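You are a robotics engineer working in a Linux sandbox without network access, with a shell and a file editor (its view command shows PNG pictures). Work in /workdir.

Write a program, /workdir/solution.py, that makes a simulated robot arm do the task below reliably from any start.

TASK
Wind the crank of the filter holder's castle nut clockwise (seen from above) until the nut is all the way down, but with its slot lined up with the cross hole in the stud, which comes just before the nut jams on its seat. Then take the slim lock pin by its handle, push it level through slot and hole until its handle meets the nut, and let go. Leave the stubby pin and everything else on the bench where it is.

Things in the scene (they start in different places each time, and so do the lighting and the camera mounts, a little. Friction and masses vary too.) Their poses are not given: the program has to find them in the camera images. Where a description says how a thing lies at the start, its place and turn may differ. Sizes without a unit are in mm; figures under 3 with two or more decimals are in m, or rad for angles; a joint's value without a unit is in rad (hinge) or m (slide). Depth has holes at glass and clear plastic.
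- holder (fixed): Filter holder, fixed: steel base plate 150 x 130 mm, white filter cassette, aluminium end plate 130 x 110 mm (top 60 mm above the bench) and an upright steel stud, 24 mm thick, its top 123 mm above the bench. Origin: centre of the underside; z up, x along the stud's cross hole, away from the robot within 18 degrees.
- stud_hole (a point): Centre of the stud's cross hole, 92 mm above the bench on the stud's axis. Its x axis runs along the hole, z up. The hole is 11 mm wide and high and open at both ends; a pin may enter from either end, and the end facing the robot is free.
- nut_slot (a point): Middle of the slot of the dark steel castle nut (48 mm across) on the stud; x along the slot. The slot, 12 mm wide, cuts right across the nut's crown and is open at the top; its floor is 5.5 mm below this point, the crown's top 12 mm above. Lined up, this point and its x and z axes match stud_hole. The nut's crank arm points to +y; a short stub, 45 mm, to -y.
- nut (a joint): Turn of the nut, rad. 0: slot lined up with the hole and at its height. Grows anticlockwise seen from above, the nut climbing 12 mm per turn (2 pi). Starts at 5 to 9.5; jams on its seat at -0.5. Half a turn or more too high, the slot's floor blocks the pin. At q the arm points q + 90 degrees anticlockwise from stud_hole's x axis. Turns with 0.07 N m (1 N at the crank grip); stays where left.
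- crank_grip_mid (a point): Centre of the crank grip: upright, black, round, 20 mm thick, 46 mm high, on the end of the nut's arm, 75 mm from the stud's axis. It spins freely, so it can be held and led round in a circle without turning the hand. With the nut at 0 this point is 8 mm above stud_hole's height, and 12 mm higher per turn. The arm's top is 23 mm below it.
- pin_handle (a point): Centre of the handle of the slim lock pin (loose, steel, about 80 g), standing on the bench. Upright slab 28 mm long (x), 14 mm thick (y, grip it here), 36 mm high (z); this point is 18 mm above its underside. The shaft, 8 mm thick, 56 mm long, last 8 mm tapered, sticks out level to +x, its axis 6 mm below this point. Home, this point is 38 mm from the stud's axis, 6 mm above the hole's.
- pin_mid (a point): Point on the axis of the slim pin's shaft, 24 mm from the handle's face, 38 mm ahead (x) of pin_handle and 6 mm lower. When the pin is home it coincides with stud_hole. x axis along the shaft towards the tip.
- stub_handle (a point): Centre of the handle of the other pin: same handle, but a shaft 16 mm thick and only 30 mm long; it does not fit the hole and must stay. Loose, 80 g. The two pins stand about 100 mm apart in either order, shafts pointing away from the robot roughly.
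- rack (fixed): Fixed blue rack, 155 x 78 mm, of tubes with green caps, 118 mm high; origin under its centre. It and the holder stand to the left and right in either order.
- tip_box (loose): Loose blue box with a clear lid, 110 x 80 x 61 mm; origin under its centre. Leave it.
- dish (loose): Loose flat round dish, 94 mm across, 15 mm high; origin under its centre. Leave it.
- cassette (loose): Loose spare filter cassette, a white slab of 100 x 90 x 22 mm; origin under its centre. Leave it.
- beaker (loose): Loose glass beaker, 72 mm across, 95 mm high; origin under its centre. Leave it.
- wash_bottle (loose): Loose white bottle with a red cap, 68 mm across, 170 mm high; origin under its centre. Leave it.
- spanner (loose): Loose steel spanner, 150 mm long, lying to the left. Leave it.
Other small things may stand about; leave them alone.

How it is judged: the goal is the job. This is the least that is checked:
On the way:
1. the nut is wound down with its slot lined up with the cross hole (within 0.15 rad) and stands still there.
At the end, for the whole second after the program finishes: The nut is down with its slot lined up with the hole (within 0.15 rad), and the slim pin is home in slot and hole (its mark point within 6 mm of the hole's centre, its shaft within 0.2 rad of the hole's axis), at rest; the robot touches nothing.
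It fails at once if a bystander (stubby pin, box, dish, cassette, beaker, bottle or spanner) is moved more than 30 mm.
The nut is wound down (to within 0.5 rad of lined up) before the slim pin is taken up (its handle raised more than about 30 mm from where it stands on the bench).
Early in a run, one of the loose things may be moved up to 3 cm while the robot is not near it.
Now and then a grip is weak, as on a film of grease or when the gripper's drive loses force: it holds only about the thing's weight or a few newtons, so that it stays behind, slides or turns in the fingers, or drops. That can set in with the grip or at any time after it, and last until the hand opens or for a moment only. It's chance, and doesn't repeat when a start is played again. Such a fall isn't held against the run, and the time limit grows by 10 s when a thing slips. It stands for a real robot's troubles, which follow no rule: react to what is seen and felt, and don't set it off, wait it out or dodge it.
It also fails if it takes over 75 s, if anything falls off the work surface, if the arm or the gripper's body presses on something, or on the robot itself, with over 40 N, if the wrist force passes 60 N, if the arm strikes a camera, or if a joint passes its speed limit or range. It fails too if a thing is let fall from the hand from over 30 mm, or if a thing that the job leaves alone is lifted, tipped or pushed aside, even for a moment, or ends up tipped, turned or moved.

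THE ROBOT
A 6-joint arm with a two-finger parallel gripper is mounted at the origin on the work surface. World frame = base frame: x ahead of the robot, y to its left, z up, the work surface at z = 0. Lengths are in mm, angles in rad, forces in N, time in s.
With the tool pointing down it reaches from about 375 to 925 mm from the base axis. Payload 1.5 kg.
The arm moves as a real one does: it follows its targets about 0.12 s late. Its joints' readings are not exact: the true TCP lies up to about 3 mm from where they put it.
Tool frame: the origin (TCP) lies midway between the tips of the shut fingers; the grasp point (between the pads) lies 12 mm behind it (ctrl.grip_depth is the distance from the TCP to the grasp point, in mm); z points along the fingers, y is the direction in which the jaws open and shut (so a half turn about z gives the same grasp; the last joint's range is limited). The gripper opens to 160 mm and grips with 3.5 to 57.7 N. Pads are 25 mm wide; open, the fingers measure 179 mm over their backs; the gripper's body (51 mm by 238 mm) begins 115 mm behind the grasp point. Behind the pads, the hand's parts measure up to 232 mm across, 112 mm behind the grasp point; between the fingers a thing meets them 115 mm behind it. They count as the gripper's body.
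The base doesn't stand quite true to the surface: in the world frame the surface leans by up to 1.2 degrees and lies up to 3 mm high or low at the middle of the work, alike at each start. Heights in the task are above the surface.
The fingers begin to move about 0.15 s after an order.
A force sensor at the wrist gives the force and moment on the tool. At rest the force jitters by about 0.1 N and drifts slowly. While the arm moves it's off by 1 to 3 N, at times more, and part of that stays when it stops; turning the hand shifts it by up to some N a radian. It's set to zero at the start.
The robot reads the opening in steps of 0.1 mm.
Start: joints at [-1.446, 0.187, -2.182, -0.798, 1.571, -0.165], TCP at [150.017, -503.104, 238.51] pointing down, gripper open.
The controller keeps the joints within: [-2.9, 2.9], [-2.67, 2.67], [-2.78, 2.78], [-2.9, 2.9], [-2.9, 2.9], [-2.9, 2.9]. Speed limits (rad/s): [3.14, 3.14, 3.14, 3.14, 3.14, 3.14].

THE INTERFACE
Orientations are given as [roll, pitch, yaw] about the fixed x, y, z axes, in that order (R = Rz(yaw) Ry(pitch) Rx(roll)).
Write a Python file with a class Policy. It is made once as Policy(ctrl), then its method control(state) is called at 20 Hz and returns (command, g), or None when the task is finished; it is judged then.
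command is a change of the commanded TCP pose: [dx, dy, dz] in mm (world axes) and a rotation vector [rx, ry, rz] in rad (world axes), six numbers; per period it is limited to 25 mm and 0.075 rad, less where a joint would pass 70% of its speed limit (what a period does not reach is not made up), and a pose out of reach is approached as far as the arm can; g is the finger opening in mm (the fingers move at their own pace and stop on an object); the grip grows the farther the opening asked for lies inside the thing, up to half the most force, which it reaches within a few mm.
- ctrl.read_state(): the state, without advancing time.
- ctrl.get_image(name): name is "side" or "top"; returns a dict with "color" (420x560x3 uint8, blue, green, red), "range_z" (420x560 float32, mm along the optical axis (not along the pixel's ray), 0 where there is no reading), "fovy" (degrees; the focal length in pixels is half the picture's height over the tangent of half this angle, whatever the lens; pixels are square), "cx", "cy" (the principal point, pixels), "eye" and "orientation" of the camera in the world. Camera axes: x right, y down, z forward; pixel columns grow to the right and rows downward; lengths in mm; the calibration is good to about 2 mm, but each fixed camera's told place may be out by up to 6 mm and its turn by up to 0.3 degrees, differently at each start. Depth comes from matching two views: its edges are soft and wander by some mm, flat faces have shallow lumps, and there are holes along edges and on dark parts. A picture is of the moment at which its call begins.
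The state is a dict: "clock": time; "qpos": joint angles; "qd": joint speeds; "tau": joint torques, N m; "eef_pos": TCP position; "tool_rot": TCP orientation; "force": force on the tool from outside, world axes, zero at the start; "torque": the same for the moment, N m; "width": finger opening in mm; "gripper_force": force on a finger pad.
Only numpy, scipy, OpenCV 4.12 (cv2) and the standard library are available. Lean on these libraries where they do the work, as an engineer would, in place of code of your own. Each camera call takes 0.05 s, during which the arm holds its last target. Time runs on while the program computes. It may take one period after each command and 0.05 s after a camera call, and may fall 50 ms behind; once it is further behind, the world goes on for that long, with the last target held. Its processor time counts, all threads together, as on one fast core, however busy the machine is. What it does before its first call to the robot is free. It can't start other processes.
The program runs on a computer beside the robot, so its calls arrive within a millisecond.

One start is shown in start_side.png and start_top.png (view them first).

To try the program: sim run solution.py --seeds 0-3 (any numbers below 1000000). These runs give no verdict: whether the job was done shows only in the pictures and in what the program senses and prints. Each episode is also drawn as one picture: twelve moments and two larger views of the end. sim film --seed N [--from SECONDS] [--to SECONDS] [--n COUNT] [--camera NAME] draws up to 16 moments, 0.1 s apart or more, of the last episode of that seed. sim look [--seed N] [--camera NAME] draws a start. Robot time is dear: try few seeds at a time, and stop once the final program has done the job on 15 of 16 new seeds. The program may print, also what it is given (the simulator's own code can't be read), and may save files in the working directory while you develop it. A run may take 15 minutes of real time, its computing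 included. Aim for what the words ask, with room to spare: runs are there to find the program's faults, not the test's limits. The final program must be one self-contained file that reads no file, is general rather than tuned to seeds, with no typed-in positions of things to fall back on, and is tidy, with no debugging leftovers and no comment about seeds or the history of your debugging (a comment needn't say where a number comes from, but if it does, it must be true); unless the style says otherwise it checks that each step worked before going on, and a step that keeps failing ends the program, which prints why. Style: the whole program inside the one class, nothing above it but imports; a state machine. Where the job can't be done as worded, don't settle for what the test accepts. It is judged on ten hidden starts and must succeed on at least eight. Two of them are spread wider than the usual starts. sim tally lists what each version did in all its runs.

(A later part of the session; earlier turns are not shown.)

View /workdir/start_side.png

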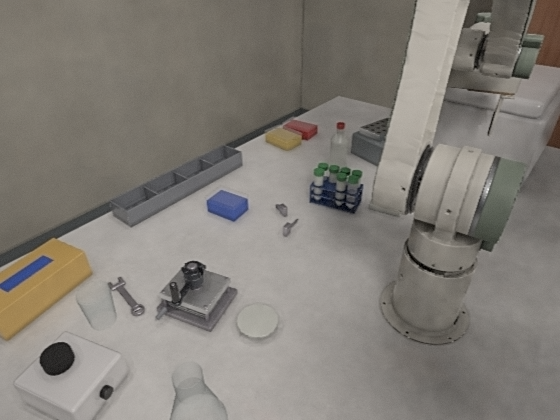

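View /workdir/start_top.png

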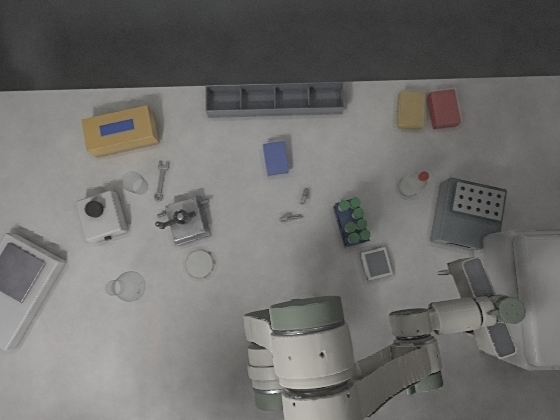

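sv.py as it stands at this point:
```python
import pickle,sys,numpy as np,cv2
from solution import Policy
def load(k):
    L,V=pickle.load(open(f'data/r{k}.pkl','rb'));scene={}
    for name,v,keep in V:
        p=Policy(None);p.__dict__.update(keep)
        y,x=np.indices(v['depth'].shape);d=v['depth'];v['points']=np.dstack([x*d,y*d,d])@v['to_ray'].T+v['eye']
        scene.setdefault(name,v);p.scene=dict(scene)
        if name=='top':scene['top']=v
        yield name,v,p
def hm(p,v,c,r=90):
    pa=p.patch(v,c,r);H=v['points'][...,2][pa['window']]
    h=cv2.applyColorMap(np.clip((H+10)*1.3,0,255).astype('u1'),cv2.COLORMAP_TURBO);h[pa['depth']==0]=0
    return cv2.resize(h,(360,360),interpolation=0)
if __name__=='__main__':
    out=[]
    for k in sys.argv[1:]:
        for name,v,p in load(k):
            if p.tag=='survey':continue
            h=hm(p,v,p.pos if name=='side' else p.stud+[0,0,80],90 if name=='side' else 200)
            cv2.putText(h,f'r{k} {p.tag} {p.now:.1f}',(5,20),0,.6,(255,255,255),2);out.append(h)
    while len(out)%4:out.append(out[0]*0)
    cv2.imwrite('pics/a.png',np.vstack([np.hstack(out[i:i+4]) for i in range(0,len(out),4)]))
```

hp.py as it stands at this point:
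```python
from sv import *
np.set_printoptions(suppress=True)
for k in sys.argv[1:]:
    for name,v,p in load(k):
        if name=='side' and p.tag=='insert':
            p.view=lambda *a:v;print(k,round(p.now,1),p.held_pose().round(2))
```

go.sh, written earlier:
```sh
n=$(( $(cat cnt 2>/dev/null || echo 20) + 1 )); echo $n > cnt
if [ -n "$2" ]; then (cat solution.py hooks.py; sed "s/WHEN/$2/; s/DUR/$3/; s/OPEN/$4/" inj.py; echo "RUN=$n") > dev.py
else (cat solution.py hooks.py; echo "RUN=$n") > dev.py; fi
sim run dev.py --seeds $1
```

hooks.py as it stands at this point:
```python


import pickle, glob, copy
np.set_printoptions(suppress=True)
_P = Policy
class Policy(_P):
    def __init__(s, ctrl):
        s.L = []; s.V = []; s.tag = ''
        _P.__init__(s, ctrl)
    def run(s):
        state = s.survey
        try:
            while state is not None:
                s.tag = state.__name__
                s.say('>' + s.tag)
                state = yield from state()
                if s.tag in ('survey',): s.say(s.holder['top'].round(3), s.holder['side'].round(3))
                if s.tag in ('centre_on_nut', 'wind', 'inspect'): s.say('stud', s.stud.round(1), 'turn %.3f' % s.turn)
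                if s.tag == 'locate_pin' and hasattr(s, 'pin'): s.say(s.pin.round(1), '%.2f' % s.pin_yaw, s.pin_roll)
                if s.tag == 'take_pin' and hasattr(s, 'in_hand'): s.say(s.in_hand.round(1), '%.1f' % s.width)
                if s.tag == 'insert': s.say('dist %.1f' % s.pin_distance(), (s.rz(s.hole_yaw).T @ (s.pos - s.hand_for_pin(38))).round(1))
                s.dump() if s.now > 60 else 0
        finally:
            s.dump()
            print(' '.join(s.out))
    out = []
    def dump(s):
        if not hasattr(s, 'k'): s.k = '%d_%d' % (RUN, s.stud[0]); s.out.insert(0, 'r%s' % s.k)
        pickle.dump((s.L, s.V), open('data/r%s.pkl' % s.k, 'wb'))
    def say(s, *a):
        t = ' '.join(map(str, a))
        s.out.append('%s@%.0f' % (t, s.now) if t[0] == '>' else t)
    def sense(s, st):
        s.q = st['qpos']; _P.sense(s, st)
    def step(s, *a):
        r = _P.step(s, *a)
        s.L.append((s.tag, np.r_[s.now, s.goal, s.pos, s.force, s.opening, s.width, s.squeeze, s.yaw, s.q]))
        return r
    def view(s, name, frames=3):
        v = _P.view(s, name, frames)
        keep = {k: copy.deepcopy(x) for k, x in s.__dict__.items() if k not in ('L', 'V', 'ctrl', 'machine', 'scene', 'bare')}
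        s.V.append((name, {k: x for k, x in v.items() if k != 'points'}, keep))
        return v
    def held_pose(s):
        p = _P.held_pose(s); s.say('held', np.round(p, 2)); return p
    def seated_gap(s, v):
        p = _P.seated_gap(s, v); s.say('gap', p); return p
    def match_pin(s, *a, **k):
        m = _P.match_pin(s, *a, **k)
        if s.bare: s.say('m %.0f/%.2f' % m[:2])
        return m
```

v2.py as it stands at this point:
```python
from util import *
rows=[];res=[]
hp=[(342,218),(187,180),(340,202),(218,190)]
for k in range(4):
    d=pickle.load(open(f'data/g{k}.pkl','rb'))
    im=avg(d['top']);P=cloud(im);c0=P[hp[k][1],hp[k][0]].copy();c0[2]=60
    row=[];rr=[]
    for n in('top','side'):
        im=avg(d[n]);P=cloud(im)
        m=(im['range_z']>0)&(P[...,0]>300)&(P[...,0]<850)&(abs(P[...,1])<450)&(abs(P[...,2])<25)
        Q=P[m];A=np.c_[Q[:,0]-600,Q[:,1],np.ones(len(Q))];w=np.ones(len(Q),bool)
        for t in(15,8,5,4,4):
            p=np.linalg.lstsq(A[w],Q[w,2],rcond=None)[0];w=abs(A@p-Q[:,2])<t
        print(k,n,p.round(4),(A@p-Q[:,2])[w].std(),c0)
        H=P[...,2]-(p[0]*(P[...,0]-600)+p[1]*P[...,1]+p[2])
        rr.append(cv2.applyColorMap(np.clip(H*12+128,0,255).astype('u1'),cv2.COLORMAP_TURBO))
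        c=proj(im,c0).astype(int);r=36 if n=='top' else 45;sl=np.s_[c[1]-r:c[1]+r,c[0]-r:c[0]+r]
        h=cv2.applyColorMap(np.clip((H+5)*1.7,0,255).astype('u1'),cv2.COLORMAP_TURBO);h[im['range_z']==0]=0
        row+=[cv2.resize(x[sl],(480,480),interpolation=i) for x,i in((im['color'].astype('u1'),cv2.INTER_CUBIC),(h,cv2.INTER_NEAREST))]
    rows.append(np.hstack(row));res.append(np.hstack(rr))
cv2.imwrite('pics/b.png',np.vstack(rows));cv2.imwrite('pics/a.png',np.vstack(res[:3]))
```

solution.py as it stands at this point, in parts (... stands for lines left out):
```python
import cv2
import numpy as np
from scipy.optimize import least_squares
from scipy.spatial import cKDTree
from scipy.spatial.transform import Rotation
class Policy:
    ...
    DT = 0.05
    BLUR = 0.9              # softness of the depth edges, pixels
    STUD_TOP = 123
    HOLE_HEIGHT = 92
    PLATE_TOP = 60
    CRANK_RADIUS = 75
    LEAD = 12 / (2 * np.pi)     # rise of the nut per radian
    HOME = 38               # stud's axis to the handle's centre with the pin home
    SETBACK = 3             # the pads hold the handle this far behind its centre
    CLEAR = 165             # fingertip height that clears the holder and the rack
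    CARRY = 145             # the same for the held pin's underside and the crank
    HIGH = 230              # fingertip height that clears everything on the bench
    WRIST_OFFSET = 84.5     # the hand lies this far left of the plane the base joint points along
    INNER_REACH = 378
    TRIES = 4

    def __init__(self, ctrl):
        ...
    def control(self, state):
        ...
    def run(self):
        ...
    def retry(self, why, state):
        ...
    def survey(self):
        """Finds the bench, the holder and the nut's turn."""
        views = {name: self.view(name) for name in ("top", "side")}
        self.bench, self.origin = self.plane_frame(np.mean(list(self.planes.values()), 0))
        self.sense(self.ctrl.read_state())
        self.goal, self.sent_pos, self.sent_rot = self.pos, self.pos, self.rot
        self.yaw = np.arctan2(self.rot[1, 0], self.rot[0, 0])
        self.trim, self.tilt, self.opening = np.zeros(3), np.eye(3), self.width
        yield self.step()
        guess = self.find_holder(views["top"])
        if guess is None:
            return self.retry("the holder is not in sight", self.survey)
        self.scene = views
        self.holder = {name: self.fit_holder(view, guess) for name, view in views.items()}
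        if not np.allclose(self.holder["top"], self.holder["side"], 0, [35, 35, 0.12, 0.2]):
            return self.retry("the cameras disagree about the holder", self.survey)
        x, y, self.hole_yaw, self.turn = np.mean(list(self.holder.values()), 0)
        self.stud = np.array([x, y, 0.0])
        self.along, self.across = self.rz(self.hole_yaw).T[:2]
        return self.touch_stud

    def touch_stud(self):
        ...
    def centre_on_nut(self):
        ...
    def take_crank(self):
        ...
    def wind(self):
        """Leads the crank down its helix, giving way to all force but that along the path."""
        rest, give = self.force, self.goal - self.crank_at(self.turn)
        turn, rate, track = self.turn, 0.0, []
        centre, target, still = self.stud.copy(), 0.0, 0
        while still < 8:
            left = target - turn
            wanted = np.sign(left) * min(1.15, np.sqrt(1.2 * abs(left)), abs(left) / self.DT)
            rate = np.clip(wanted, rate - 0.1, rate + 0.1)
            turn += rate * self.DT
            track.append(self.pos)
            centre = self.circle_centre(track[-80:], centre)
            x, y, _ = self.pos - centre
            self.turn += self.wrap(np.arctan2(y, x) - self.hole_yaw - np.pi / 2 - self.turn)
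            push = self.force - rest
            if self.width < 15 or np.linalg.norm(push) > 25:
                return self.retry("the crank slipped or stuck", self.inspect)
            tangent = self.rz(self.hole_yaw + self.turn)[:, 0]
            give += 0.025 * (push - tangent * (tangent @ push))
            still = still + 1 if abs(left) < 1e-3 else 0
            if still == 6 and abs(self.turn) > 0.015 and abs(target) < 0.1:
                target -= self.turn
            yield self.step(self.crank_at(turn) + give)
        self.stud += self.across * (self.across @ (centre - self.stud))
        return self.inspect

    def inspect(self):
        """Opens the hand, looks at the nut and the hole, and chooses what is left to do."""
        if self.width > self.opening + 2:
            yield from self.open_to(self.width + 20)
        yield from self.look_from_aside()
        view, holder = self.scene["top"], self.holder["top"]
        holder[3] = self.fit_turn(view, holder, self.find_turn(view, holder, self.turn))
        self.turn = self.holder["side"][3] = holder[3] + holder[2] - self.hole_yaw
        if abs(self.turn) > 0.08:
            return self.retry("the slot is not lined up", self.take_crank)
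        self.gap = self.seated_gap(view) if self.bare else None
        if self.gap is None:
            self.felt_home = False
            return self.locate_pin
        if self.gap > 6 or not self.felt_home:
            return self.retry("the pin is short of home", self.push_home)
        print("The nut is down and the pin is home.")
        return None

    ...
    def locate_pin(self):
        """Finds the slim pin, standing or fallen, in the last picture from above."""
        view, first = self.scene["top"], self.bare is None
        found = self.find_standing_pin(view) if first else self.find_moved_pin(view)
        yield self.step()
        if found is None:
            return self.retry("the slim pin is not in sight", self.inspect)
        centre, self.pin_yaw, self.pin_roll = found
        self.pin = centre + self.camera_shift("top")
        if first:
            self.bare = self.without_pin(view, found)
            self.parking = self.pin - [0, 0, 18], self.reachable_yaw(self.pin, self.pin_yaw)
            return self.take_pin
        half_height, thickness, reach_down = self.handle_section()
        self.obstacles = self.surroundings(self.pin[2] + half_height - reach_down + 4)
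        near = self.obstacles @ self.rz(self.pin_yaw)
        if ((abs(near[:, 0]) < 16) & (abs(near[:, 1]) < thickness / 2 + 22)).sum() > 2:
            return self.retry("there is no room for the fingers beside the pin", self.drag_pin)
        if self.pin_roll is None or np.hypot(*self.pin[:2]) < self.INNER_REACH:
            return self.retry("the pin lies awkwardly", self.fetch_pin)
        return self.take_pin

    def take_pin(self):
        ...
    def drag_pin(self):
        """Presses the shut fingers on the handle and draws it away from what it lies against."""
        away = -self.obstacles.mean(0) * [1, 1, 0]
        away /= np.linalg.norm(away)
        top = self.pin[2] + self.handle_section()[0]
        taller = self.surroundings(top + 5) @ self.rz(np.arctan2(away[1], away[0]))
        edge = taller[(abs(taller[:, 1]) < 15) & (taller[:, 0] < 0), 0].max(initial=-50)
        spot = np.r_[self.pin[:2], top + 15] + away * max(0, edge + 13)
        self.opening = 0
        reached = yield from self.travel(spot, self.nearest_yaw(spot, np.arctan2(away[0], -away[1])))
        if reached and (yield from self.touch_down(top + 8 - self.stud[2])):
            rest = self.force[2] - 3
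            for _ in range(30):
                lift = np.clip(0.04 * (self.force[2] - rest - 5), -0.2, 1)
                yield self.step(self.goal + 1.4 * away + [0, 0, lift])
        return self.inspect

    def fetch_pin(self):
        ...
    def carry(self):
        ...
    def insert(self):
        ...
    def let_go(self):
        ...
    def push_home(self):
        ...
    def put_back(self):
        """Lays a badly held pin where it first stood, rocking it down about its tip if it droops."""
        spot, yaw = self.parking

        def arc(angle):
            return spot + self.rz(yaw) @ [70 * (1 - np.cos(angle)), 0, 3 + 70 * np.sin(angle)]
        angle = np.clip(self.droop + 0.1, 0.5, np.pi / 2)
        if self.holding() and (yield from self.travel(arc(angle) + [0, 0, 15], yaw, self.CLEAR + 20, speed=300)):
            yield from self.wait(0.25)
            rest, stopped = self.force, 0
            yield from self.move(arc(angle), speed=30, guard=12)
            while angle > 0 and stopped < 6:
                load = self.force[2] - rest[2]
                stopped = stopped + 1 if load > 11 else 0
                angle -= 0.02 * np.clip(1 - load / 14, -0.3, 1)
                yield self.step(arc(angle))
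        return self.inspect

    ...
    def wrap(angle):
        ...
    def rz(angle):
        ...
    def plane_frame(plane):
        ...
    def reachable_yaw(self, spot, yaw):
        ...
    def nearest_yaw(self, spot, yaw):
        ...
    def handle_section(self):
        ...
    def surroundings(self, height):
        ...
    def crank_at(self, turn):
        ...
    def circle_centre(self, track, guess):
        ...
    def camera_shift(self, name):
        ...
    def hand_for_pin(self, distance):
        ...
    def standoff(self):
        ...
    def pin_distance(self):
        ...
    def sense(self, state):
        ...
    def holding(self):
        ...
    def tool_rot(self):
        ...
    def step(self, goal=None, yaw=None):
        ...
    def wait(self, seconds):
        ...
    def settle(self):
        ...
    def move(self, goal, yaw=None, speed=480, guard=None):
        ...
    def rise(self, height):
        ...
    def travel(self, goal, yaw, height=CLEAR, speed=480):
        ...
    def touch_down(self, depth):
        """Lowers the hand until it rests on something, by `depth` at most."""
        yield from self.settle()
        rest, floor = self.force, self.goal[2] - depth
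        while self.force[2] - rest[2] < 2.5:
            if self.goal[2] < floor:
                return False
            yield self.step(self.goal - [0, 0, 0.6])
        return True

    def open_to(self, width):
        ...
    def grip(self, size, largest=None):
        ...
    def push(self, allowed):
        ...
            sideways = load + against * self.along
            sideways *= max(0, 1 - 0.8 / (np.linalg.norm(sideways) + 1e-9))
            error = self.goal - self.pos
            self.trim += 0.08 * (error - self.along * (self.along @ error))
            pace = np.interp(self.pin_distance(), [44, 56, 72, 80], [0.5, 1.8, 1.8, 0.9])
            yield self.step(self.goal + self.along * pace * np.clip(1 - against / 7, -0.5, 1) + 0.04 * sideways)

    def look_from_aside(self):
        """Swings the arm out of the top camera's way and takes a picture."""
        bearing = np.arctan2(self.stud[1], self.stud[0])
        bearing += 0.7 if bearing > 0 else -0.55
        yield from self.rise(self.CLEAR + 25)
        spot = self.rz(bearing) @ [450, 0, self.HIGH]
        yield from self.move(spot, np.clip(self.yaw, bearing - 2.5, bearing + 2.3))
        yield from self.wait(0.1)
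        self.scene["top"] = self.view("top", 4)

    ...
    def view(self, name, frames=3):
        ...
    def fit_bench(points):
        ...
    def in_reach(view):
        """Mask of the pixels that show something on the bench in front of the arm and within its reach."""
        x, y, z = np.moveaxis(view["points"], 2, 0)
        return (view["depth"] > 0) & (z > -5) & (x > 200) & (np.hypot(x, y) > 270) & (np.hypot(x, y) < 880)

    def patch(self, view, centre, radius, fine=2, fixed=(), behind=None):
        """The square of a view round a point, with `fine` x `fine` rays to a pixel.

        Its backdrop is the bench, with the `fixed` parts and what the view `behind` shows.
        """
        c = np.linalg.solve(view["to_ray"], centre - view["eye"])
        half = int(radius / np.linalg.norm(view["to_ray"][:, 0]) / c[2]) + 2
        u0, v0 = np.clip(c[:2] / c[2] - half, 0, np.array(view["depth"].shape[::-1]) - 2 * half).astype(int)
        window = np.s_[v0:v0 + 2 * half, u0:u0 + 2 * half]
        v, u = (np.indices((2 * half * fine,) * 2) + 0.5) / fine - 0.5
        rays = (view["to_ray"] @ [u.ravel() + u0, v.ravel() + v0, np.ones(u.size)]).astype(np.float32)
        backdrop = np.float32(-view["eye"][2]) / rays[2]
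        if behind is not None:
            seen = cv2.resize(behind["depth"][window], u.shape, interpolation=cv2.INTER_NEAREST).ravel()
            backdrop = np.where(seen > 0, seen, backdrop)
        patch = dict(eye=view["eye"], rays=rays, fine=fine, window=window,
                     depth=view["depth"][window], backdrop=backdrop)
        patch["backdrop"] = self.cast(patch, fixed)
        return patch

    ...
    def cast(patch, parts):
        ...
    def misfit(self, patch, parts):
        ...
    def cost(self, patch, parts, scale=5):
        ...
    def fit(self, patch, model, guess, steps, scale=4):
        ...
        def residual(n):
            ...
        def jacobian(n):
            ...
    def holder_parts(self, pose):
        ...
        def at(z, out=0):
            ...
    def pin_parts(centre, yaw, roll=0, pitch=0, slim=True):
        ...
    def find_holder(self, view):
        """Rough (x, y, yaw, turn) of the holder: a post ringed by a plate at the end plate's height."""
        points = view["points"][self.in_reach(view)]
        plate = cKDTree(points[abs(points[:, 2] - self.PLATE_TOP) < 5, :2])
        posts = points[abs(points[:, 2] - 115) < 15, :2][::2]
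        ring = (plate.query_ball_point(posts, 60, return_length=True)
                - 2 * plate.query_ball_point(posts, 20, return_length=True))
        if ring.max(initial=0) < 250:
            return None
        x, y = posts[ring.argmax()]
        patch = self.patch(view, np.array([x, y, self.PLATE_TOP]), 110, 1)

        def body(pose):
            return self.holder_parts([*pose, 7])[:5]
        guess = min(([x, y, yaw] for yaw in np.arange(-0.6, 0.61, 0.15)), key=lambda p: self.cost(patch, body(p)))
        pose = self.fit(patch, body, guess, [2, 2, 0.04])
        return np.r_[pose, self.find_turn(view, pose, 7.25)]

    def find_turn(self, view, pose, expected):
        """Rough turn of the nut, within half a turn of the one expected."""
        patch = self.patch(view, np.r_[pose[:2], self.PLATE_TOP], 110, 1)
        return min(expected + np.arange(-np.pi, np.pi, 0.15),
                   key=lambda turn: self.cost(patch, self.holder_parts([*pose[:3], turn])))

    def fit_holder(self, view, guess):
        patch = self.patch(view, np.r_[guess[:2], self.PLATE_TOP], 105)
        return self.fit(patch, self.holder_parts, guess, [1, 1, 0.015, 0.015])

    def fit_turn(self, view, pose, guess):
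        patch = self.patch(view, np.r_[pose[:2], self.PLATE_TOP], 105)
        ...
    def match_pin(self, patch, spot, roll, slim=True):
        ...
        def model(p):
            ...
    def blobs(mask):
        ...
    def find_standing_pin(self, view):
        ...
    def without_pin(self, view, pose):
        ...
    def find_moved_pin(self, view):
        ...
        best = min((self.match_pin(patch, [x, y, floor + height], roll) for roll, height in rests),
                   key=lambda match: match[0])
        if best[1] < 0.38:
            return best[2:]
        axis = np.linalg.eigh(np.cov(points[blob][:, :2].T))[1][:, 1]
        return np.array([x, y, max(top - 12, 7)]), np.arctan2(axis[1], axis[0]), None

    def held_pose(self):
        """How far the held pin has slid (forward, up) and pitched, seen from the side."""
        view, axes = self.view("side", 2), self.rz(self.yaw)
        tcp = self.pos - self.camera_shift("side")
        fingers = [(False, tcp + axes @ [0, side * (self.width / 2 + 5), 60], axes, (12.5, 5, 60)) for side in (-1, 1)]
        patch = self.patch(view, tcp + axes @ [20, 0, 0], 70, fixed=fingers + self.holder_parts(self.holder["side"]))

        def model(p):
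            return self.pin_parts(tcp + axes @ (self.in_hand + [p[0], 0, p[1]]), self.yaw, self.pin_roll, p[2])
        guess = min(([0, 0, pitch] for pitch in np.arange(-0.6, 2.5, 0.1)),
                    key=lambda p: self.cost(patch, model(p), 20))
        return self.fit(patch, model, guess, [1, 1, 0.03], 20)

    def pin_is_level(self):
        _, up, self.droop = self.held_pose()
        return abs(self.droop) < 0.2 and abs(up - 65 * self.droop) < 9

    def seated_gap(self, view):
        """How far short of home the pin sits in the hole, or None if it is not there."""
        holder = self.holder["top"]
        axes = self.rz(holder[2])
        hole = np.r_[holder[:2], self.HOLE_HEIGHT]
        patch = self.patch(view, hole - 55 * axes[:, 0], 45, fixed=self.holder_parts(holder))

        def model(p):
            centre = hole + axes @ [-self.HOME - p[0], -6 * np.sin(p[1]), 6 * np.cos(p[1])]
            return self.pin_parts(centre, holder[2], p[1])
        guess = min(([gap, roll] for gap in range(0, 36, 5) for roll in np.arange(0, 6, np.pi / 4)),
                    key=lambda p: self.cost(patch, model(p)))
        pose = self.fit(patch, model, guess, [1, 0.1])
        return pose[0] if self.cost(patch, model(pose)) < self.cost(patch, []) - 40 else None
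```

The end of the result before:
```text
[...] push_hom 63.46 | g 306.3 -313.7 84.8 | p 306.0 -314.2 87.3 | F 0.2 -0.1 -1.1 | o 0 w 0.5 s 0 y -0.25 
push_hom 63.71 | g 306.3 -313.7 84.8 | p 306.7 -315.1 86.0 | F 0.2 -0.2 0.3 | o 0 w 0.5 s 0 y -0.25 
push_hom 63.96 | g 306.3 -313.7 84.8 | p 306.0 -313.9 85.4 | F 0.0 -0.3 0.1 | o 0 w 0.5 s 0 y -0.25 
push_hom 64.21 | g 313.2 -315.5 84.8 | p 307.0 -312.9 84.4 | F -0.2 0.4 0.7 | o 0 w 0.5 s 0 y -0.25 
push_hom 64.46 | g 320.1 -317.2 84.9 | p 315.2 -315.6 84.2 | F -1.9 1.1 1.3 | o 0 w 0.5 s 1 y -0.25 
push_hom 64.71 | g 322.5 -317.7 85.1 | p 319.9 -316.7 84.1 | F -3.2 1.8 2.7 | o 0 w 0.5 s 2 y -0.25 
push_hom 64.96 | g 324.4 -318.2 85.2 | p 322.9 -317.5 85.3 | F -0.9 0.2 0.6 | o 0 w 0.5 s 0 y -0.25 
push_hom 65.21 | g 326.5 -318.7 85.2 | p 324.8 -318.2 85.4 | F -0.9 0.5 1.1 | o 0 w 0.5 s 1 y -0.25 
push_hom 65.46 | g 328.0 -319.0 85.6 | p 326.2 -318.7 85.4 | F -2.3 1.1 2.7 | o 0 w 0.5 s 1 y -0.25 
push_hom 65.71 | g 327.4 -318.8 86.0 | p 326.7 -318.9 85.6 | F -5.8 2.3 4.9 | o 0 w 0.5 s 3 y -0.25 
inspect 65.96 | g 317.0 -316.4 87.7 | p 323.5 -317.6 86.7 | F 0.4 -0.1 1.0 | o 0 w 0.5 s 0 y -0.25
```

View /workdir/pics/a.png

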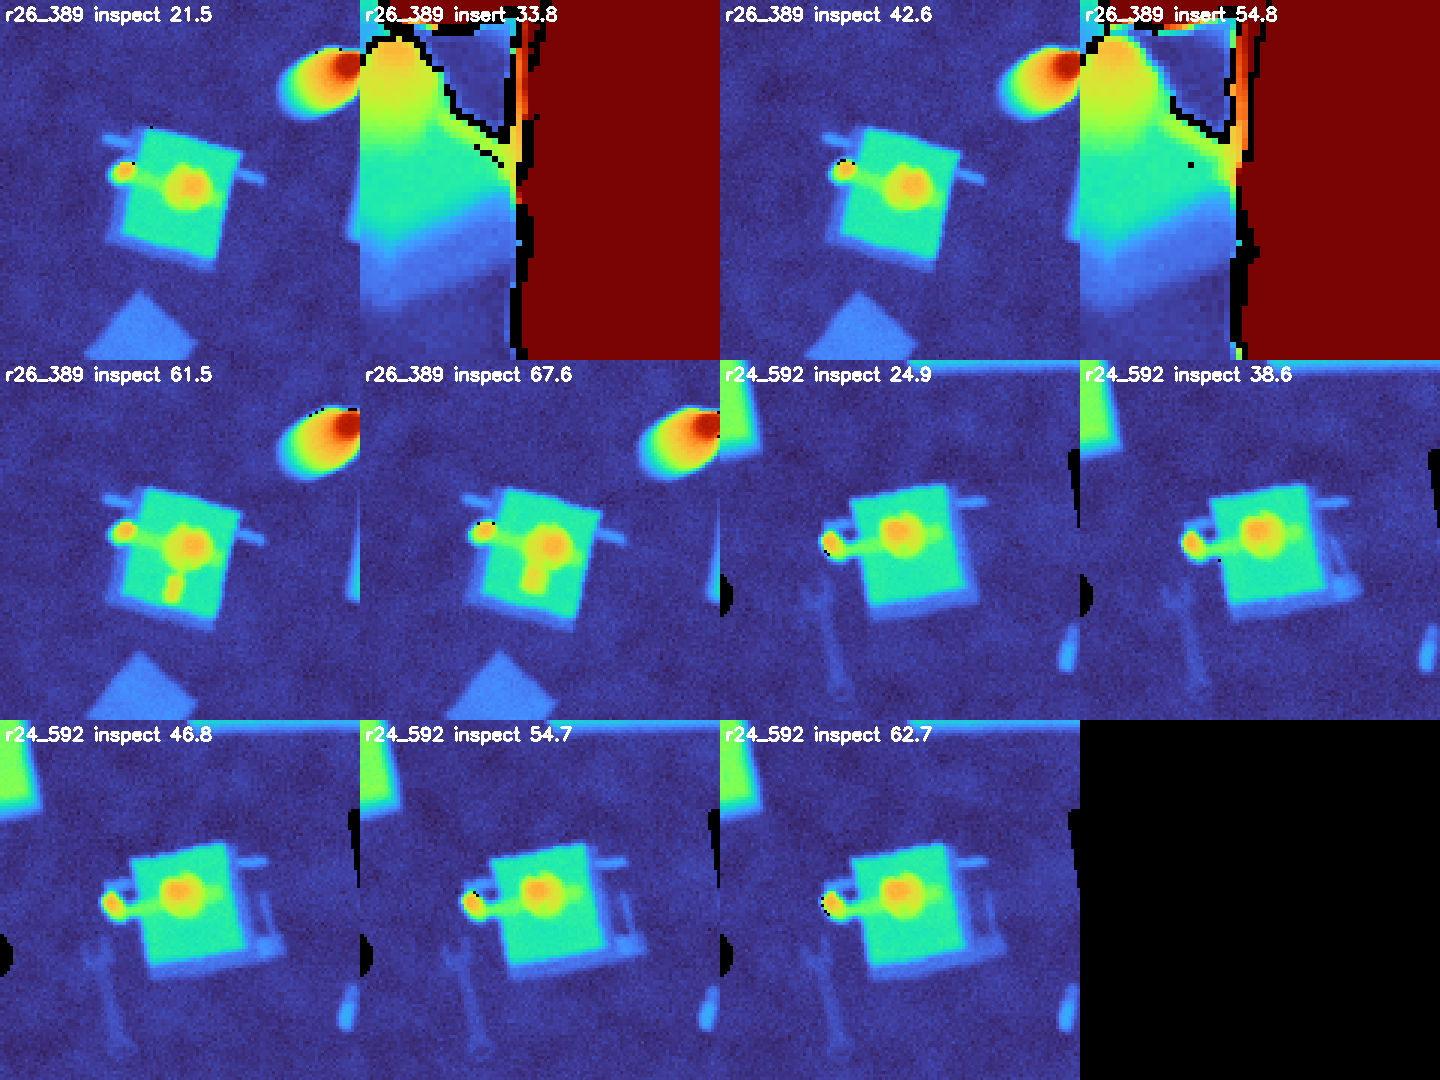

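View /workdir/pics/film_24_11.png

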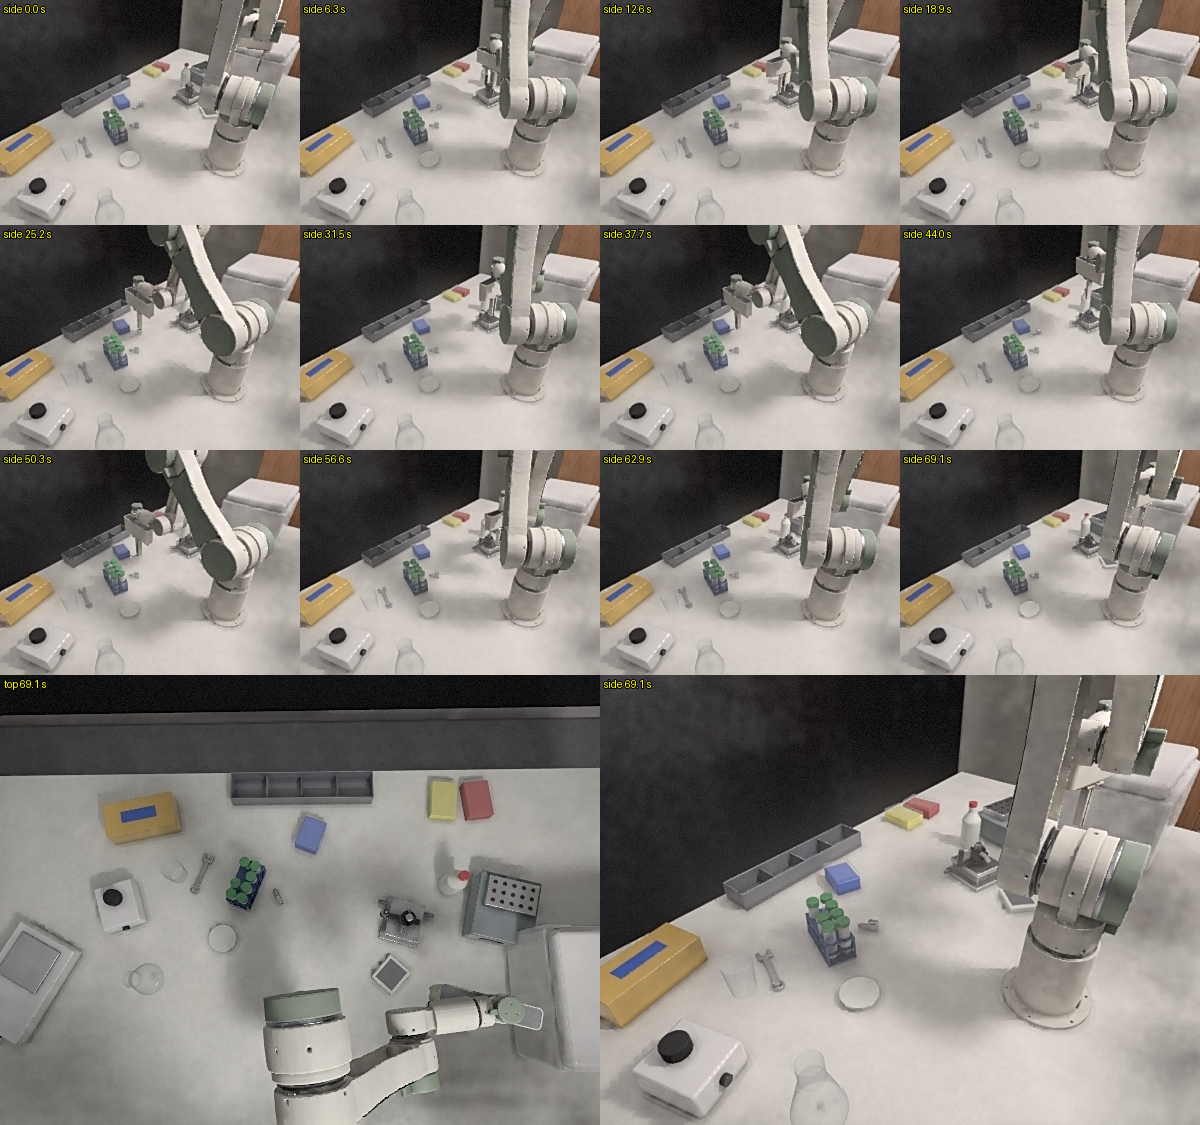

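```bash
cd /workdir; python3 - <<'E'
s=open('solution.py').read()
def rep(a,b):
    global s
    assert s.count(a)==1,a
    s=s.replace(a,b)
def span(a,b,new):
    global s
    i=s.index(a);j=s.index(b,i);s=s[:i]+new+s[j:]
span('            rest = self.force[2] - 3\n','        return self.inspect','''            rest, start = self.force[2] - 3, self.pos
            for _ in range(90):
                if away @ (self.pos - start) > 32 or self.goal[2] < self.stud[2] + 4:
                    break
                load = self.force[2] - rest
                lift = np.clip(0.1 * (load - 6), -0.5, 1)
                yield self.step(self.goal + np.clip(0.4 * (load - 1.5), 0, 1.2) * away + [0, 0, lift])
''')
rep('''        patch = dict(eye=view["eye"], rays=rays, fine=fine, window=window,
                     depth=view["depth"][window], backdrop=backdrop)
''','''        depth = view["depth"][window]
        hidden = cv2.dilate(np.uint8((depth > 0) & (depth < c[2] - 150)), np.ones((7, 7))) > 0
        patch = dict(eye=view["eye"], rays=rays, fine=fine, window=window, hidden=hidden.mean(),
                     depth=np.where(hidden, 0, depth), backdrop=backdrop)
''')
rep('''what the view `behind` shows.
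''','''what the view `behind` shows.
        Pixels taken up by something well in front of the point are left out.
''')
span('    def held_pose','    def seated_gap','''    def pin_is_level(self):
        """Whether the side camera finds no clear sign of the pin having slid or turned in the fingers."""
        view, axes = self.view("side", 2), self.rz(self.yaw)
        tcp = self.pos - self.camera_shift("side")
        fingers = [(False, tcp + axes @ [0, side * (self.width / 2 + 5), 60], axes, (12.5, 5, 60)) for side in (-1, 1)]
        patch = self.patch(view, tcp + axes @ [20, 0, 0], 70, fixed=fingers + self.holder_parts(self.holder["side"]))

        def model(p):
            return self.pin_parts(tcp + axes @ (self.in_hand + [0, 0, p[0]]), self.yaw, self.pin_roll, p[1])
        guess = min(([0, pitch] for pitch in np.arange(-0.6, 2.5, 0.1)), key=lambda p: self.cost(patch, model(p), 10))
        up, droop = self.fit(patch, model, guess, [1, 0.03], 10)
        evidence = self.cost(patch, model([0, 0]), 10) - self.cost(patch, model([up, droop]), 10)
        self.dbg = np.round([up, droop, up - 65 * droop, evidence, patch["hidden"]], 2)
        if evidence < 25 or (abs(droop) < 0.2 and abs(up - 65 * droop) < 8):
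            return True
        self.droop = droop
        return False

''')
open('solution.py','w').write(s)
h=open('hooks.py').read()
h=h.replace("def held_pose(s):\n        p = _P.held_pose(s); s.say('held', np.round(p, 2)); return p","def pin_is_level(s):\n        p = _P.pin_is_level(s); s.say('level', p); return p")
open('hooks.py','w').write(h)
E
cat > hp.py <<'E'
from sv import *
import glob
np.set_printoptions(suppress=True)
for f in sorted(glob.glob('data/r*.pkl')):
    k=f[6:-4]
    for name,v,p in load(k):
        if name=='side' and p.tag=='insert' and p.pin_distance()>80:
            p.view=lambda *a:v;print(k,round(p.now,1),p.pin_is_level(),p.dbg)
    L=pickle.load(open(f,'rb'))[0];m={}
    for t,r in L:m[t]=max(m.get(t,0),np.linalg.norm(r[7:10]))
    print('      ',k,{a:round(b) for a,b in m.items() if b>11})
v=[v for n,v,p in load('26_389') if n=='top'][1];P=v['points'][v['depth']>0]
for z in(150,200,250,300,350,400):
    Q=P[(P[:,2]>z)&(P[:,2]<z+50)&(P[:,1]<-570)];print(z,len(Q),np.percentile(Q[:,:2],[1,99],axis=0).round().tolist() if len(Q) else '')
E
python3 hp.py
```

```text
       0 {'touch_stud': 19, 'centre_on_nut': 11, 'take_pin': 11, 'look_again': 71}
       1 {'touch_stud': 18}
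2 33.2 True [ 1.36  0.02 -0.21 14.53  0.  ]
       2 {'touch_stud': 20, 'take_pin': 11, 'insert': 18, 'let_go': 18}
21_503 35.7 True [ 2.73  0.07 -1.71 22.45  0.04]
       21_503 {'touch_stud': 22, 'take_pin': 20}
21_548 37.1 True [-0.58  0.01 -1.38  8.69  0.08]
       21_548 {'touch_stud': 20, 'centre_on_nut': 13, 'take_pin': 17}
21_556 35.1 True [ 1.52  0.09 -4.55 25.85  0.02]
       21_556 {'centre_on_nut': 17, 'take_pin': 11, 'insert': 12, 'let_go': 13}
21_592 36.5 True [ 1.98  0.05 -1.18 18.28  0.11]
       21_592 {'touch_stud': 24, 'centre_on_nut': 16, 'take_pin': 12, 'insert': 13, 'let_go': 13}
       22_592 {'touch_stud': 24, 'centre_on_nut': 16, 'inspect': 27, 'take_pin': 51}
23_556 35.2 False [ -3.92   0.15 -13.73 165.51   0.02]
23_556 56.8 True [ 2.16  0.09 -3.7  27.49  0.01]
23_556 73.1 True [ 0.36  0.05 -2.89 22.01  0.03]
       23_556 {'centre_on_nut': 17, 'inspect': 15, 'take_pin': 16, 'put_back': 16}
       24_592 {'touch_stud': 24, 'centre_on_nut': 16, 'take_pin': 11}
25_437 33.3 True [ 3.    0.04  0.61 23.8   0.  ]
25_437 65.7 True [ 2.69  0.05 -0.67 31.53  0.01]
       25_437 {'touch_stud': 24, 'centre_on_nut': 12, 'inspect': 11, 'take_pin': 14, 'put_back': 19}
26_389 33.8 True [-0.42 -0.08  4.58 29.84  0.48]
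26_389 54.8 True [ 1.53 -0.01  2.1  17.04  0.48]
       26_389 {'touch_stud': 25, 'inspect': 21, 'put_back': 34}
3 37.5 True [ 0.57  0.03 -1.42 10.02  0.11]
       3 {'touch_stud': 18, 'insert': 19, 'let_go': 19}
       4 {'touch_stud': 13, 'centre_on_nut': 20}
5 35.8 True [ 3.52  0.1  -2.7  50.16  0.08]
       5 {'touch_stud': 20, 'take_pin': 19, 'insert': 12, 'let_go': 12}
6 34.9 True [ 4.97  0.05  1.45 49.98  0.06]
       6 {'touch_stud': 20, 'take_pin': 18, 'insert': 12, 'let_go': 12}
7 37.0 True [ 2.73  0.07 -1.74 35.62  0.02]
       7 {'touch_stud': 17, 'centre_on_nut': 15, 'take_pin': 14, 'insert': 11, 'let_go': 12}
8 38.0 True [-1.36 -0.   -1.12 10.29  0.02]
       8 {'touch_stud': 13, 'centre_on_nut': 19, 'take_pin': 14, 'insert': 11, 'let_go': 12}
9 32.1 True [ 3.42  0.11 -3.7  21.36  0.  ]
       9 {'let_go': 11}
150 962 [[-66.0, -790.0], [350.0, -643.0]]
200 1599 [[-55.0, -801.0], [345.0, -666.0]]
250 1721 [[-48.0, -809.0], [338.0, -679.0]]
300 4198 [[-24.0, -781.0], [315.0, -685.0]]
350 8 [[67.0, -596.0], [122.0, -572.0]]
400 0
```

```bash
cd /workdir; python3 - <<'E'
s=open('solution.py').read()
def rep(a,b):
    global s
    assert s.count(a)==1,a
    s=s.replace(a,b)
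def span(a,b,new):
    global s
    i=s.index(a);j=s.index(b,i);s=s[:i]+new+s[j:]
rep('''        self.dbg = np.round([up, droop, up - 65 * droop, evidence, patch["hidden"]], 2)
''','')
rep('''            yield self.step(self.goal - [0, 0, 0.6])
        return True''','''            yield self.step(self.goal - [0, 0, 0.45])
        yield self.step(self.goal + [0, 0, 1])
        return True''')
rep("angle -= 0.02 * np.clip","angle -= np.interp(angle, [0.2, 0.4], [0.008, 0.02]) * np.clip")
rep("CLEAR = 165             # fingertip height that clears the holder and the rack","CLEAR = 180             # fingertip height that clears the holder, the rack and the bottle")
rep("self.CLEAR + 20, speed=300","speed=300")
rep("        yield from self.rise(self.CLEAR + 25)\n","        yield from self.rise(self.CLEAR + 10)\n")
rep("        bearing += 0.7 if bearing > 0 else -0.55\n","        bearing = bearing + 0.7 if bearing > 0 else max(bearing - 0.55, -1.3)\n")
span('        self.scene = views\n','        x, y, self.hole_yaw','''        self.holder = {name: self.fit_holder(view, guess) for name, view in views.items()}
        if (self.patch(views["side"], np.r_[guess[:2], self.PLATE_TOP], 80)["hidden"] > 0.45
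                or not np.allclose(self.holder["top"], self.holder["side"], 0, [30, 30, 0.12, 0.2])):
            del self.holder["side"]
''')
rep('''        view, holder = self.scene["top"], self.holder["top"]
        holder[3] = self.fit_turn(view, holder, self.find_turn(view, holder, self.turn))
        self.turn = self.holder["side"][3] = holder[3] + holder[2] - self.hole_yaw
''','''        view = self.overview = self.view("top", 4)
        holder = self.holder["top"]
        arm_yaw = holder[2] + self.fit_turn(view, holder, self.find_turn(view, holder))
        for pose in self.holder.values():
            pose[3] = arm_yaw - pose[2]
        self.turn = arm_yaw - self.hole_yaw
''')
rep('''        self.scene["top"] = self.view("top", 4)
''','')
rep('view, first = self.scene["top"]','view, first = self.overview')
s=s.replace("look_from_aside","stand_aside").replace("out of the top camera's way and takes a picture.","out of the top camera's way.")
rep("self.gap > 6","self.gap > 5.5")
rep("self.find_turn(view, pose, 7.25)","self.find_turn(view, pose)")
span('    def find_turn','    def fit_holder','''    def find_turn(self, view, pose):
        """Rough turn of the nut, from the crank's direction and its height."""
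        patch = self.patch(view, np.r_[pose[:2], self.PLATE_TOP], 110, 1)
        return min(np.arange(-0.6, 12, 0.15), key=lambda turn: self.cost(patch, self.holder_parts([*pose[:3], turn])))

''')
rep('''        view, axes = self.view("side", 2), self.rz(self.yaw)
''','''        if "side" not in self.holder:
            return True
        view, axes = self.view("side", 2), self.rz(self.yaw)
''')
rep("np.mean(list(self.holder.values()), 0)","np.mean([*self.holder.values()], 0)")
open('solution.py','w').write(s)
h=open('hooks.py').read()
h=h.replace("s.say(s.holder['top'].round(3), s.holder['side'].round(3))","s.say(*[h.round(3) for h in s.holder.values()])").replace("'scene', 'bare')","'scene', 'bare', 'overview')")
open('hooks.py','w').write(h)
E
cat > mg.py <<'E'
from sv import *
import glob
np.set_printoptions(suppress=True)
for f in sorted(glob.glob('data/r*.pkl')):
    k=f[6:-4]
    if k in('0','1','4','22_592','24_592','23_556','25_437'):continue
    T=[(v,p) for n,v,p in load(k) if n=='top'];S=[(v,p) for n,v,p in load(k) if n=='side'][0][0];o=[]
    h=T[1][1].holder['top']
    for v,p in T[:2]:
        pa=p.patch(v,np.r_[h[:2],60],110,1);t=p.find_turn(v,h)
        c=[p.cost(pa,p.holder_parts([*h[:3],t+d])) for d in(0,-2*np.pi,2*np.pi)];o.append('turn %.2f margin %.0f'%(t,min(c[1:])-c[0]))
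    v,p=T[1];m0=p.match_pin;ms=[]
    p.match_pin=lambda *a,**kw:(ms.append(m0(*a,**kw)),ms[-1])[1]
    p.find_standing_pin(v);o.append(' '.join('%.0f/%.2f'%m[:2] for m in ms if m[1]<.7))
    v,p=T[-1];p.holder['top'][3]=0;f0=p.fit;r=[]
    p.fit=lambda pa,mo,*a:(r.append(f0(pa,mo,*a)),r.append(p.cost(pa,[])-p.cost(pa,mo(r[0]))),r[0])[2]
    p.seated_gap(v);o.append('seat %s %.0f'%(r[0].round(1),r[1]));r.clear();p.seated_gap(T[1][0]);o.append('empty %.0f'%r[1])
    print(k,'hid %.2f'%p.patch(S,np.r_[h[:2],60],80)['hidden'],*o,sep=' | ')
E
python3 mg.py
```

```text
2 | hid 0.00 | turn 7.50 margin 253 | turn 0.00 margin 210 | 407/0.19 472/0.30 1384/0.52 301/0.32 245/0.13 | seat [3.2 5.7] 196 | empty -152
21_503 | hid 0.00 | turn 8.55 margin 294 | turn 0.00 margin 308 | 1596/0.52 833/0.42 838/0.45 439/0.32 395/0.16 289/0.18 361/0.34 | seat [-0.8  0.1] 207 | empty -138
21_548 | hid 0.00 | turn 7.65 margin 345 | turn 0.00 margin 260 | 919/0.49 918/0.49 909/0.19 986/0.34 529/0.35 481/0.21 | seat [-0.3  5.3] 219 | empty -133
21_556 | hid 0.00 | turn 8.40 margin 179 | turn 0.00 margin 203 | 302/0.18 367/0.28 1251/0.53 318/0.34 277/0.18 | seat [-1.4  5.1] 150 | empty -146
21_592 | hid 0.00 | turn 8.25 margin 208 | turn 0.00 margin 343 | 828/0.50 831/0.52 265/0.17 327/0.29 321/0.35 262/0.16 | seat [1.  0.7] 117 | empty -144
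26_389 | hid 0.17 | turn 7.35 margin 235 | turn 0.00 margin 257 | 410/0.19 473/0.30 779/0.44 714/0.24 919/0.36 923/0.37 1098/0.48 1099/0.47 | seat [0.4 5.5] 223 | empty -164
3 | hid 0.00 | turn 6.75 margin 138 | turn 0.00 margin 323 | 828/0.45 832/0.51 440/0.23 515/0.34 338/0.32 295/0.16 | seat [-2.8  4.9] 176 | empty -146
5 | hid 0.00 | turn 7.95 margin 360 | turn 0.00 margin 243 | 685/0.54 396/0.21 467/0.34 503/0.35 468/0.22 | seat [-2.2  3.2] 147 | empty -150
6 | hid 0.00 | turn 7.20 margin 293 | turn 0.00 margin 300 | 1489/0.62 712/0.41 714/0.42 335/0.38 269/0.16 411/0.22 468/0.35 | seat [2.2 0.6] 221 | empty -116
7 | hid 0.00 | turn 9.15 margin 373 | turn 0.00 margin 261 | 520/0.18 572/0.28 1444/0.53 498/0.38 435/0.17 | seat [1.5 5.7] 205 | empty -166
8 | hid 0.00 | turn 8.10 margin 249 | turn 0.00 margin 287 | 1185/0.55 388/0.36 344/0.18 303/0.19 353/0.28 | seat [2.1 5.8] 139 | empty -140
9 | hid 0.00 | turn 6.00 margin 401 | turn 0.00 margin 397 | 907/0.37 911/0.39 267/0.16 330/0.27 301/0.34 255/0.18 | seat [0.1 3.2] 179 | empty -128
```

```bash
cd /workdir; python3 - <<'E'
h=open('hooks.py').read()
h=h.replace("        finally:\n","""            if s.now < 66:
                fr = []
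                for i in range(4):
                    fr.append(np.mean([s.ctrl.get_image('top')['color'] for _ in range(3)], 0))
                    yield from s.wait(0.6)
                v = s.overview; c = np.linalg.solve(v['to_ray'], s.stud - s.camera_shift('top') + [0, 0, 90] - v['eye']); u, w = (c[:2] / c[2]).astype(int)
                fr = [f[w - 16:w + 24, u - 26:u + 26] for f in fr]
                s.say('still', [round(float(abs(f - fr[0]).mean(2).max()), 1) for f in fr[1:]])
                cv2.imwrite('data/end%d_%d.png' % (RUN, s.stud[0]), np.hstack([cv2.resize(f, None, fx=8, fy=8, interpolation=2) for f in fr]))
        finally:
""")
open('hooks.py','w').write(h)
E
sh go.sh 9 "s.tag=='carry' and s.pos[2]>130 and s.pos[1]>50" 0.3 20;  sh go.sh 12 "s.tag=='wind' and s.turn<3.5" 0.7 30;  sh go.sh 13 "s.tag=='carry' and s.pos[2]>130" 0.35 14.15; python3 -c "
import cv2,glob,numpy as np
cv2.imwrite('pics/a.png',np.vstack([cv2.imread(f) for f in sorted(glob.glob('data/end*'))]))"
```

View /workdir/pics/a.png

```text
seed 9: stopped at 75.00 s: out of time (75.0 s, 0.7 s of it while the program computed)
  peaks (forces smoothed over 0.04 s; joint_speed as a share of its limit): {'wrist_N': 30.06, 'joint_speed': 0.43}
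  printed:
    37.2 s: the pin slipped in the fingers; trying again.
    39.4 s: there is no room for the fingers beside the pin; trying again.
    48.5 s: there is no room for the fingers beside the pin; trying again.
    60.1 s: there is no room for the fingers beside the pin; trying again.
    r27_592 >survey@0 [599.411 248.62    0.182   8.173] [592.509 253.59    0.173   8.172] >touch_stud@0 >centre_on_nut@7 stud [591.7 250.4   3. ] turn 8.172 >take_crank@10 >wind@14 stud [592.1 248.5   3. ] turn -0.014 >inspect@23 stud [592.1 248.5   3. ] turn -0.011 >locate_pin@25 [ 571.6 -127.8   21. ] 0.92 0 >take_pin@26 [3. 0. 8.] 13.9 >carry@34 INJ@35.1 >insert@37 dist 106.1 [-68.1  -0.   -0.1] >put_back@37 >inspect@37 gap None stud [592.1 248.5   3. ] turn -0.026 >locate_pin@39 m 382/0.39 m 414/0.42 m 429/1.17 m 418/1.16 [548.7 166.3  18.9] -3.02 None >drag_pin@39 >inspect@46 gap None stud [592.1 248.5   3. ] turn -0.022 >locate_pin@48 m 300/0.28 m 347/0.35 m 407/0.94 m 385/0.98 [552.  151.3  21. ] 0.17 0 >drag_pin@49 >inspect@57 gap None stud [592.1 248.5   3. ] turn -0.021 >locate_pin@60 m 419/0.64 m 476/0.67 m 306/0.32 m 323/0.40 [555.  136.2  10. ] 0.16 1.5707963267948966 >drag_pin@60 >inspect@68 gap None stud [592.1 248.5   3. ] turn -0.011 >locate_pin@70 m 418/0.62 m 478/0.64 m 280/0.27 m 302/0.36 [558.3 117.5  10. ] 0.17 1.5707963267948966 >take_pin@70
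seed 9 drawn, picture: /workdir/pics/film_25_9.png
1 run
seed 12: ran (59.94 s, 0.34 s of it while the program computed)
  peaks (forces smoothed over 0.04 s; joint_speed as a share of its limit): {'wrist_N': 13.1, 'joint_speed': 0.53}
  printed:
    [ WARN:0@61.447] global loadsave.cpp:1063 imwrite_ Unsupported depth image for selected encoder is fallbacked to CV_8U.
    20.6 s: the crank slipped or stuck; trying again.
    23.1 s: the slot is not lined up; trying again.
    The nut is down and the pin is home.
    r28_625 >survey@0 [627.578 190.233  -0.19    9.14 ] [628.102 192.552  -0.184   9.113] >touch_stud@0 >centre_on_nut@7 stud [626.2 191.7  -1.3] turn 9.126 >take_crank@11 >wind@14 INJ@19.6 stud [626.2 191.7  -1.3] turn 2.283 >inspect@21 stud [626.2 191.7  -1.3] turn 3.273 >take_crank@23 >wind@27 stud [625.4 187.8  -1.3] turn 0.005 >inspect@32 stud [625.4 187.8  -1.3] turn 0.007 >locate_pin@35 [537.4  92.7  16.7] 2.88 0 >take_pin@35 [3. 0. 8.] 13.9 >carry@44 >insert@48 level True dist 36.7 [ 1.3  0.2 -0.7] >let_go@53 >inspect@54 gap 0.2904326286792379 stud [625.4 187.8  -1.3] turn 0.013 still [7.8, 7.2, 6.3]
seed 12 drawn, picture: /workdir/pics/film_26_12.png
1 run
seed 13: ran (59.38 s, 0.53 s of it while the program computed)
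  peaks (forces smoothed over 0.04 s; joint_speed as a share of its limit): {'wrist_N': 15.72, 'joint_speed': 0.45}
  printed:
    [ WARN:0@60.124] global loadsave.cpp:1063 imwrite_ Unsupported depth image for selected encoder is fallbacked to CV_8U.
    33.1 s: the pin slipped on the way; trying again.
    The nut is down and the pin is home.
    r29_373 >survey@0 [379.75  287.624  -0.135   5.535] [371.44  284.647  -0.152   5.56 ] >touch_stud@0 >centre_on_nut@7 stud [373.5 286.4  -3.5] turn 5.547 >take_crank@11 >wind@15 stud [373.4 285.4  -3.5] turn 0.001 >inspect@21 stud [373.4 285.4  -3.5] turn 0.008 >locate_pin@23 [502.5  48.5  14.5] 0.00 0 >take_pin@24 [3.  0.  8.1] 13.9 >carry@32 INJ@32.5 >put_back@33 >inspect@33 gap None stud [373.4 285.4  -3.5] turn 0.009 >locate_pin@35 m 394/0.58 m 454/0.61 m 255/0.27 m 281/0.37 [455.5  28.7   3.5] 4.36 1.5707963267948966 >take_pin@36 [3.  0.  4.1] 35.8 >carry@43 >insert@47 level True dist 36.8 [ 1.2  0.1 -0.5] >let_go@52 >inspect@53 gap 0.37790506925319406 stud [373.4 285.4  -3.5] turn 0.013 still [6.9, 6.1, 5.4]
seed 13 drawn, picture: /workdir/pics/film_27_13.png
1 run
```

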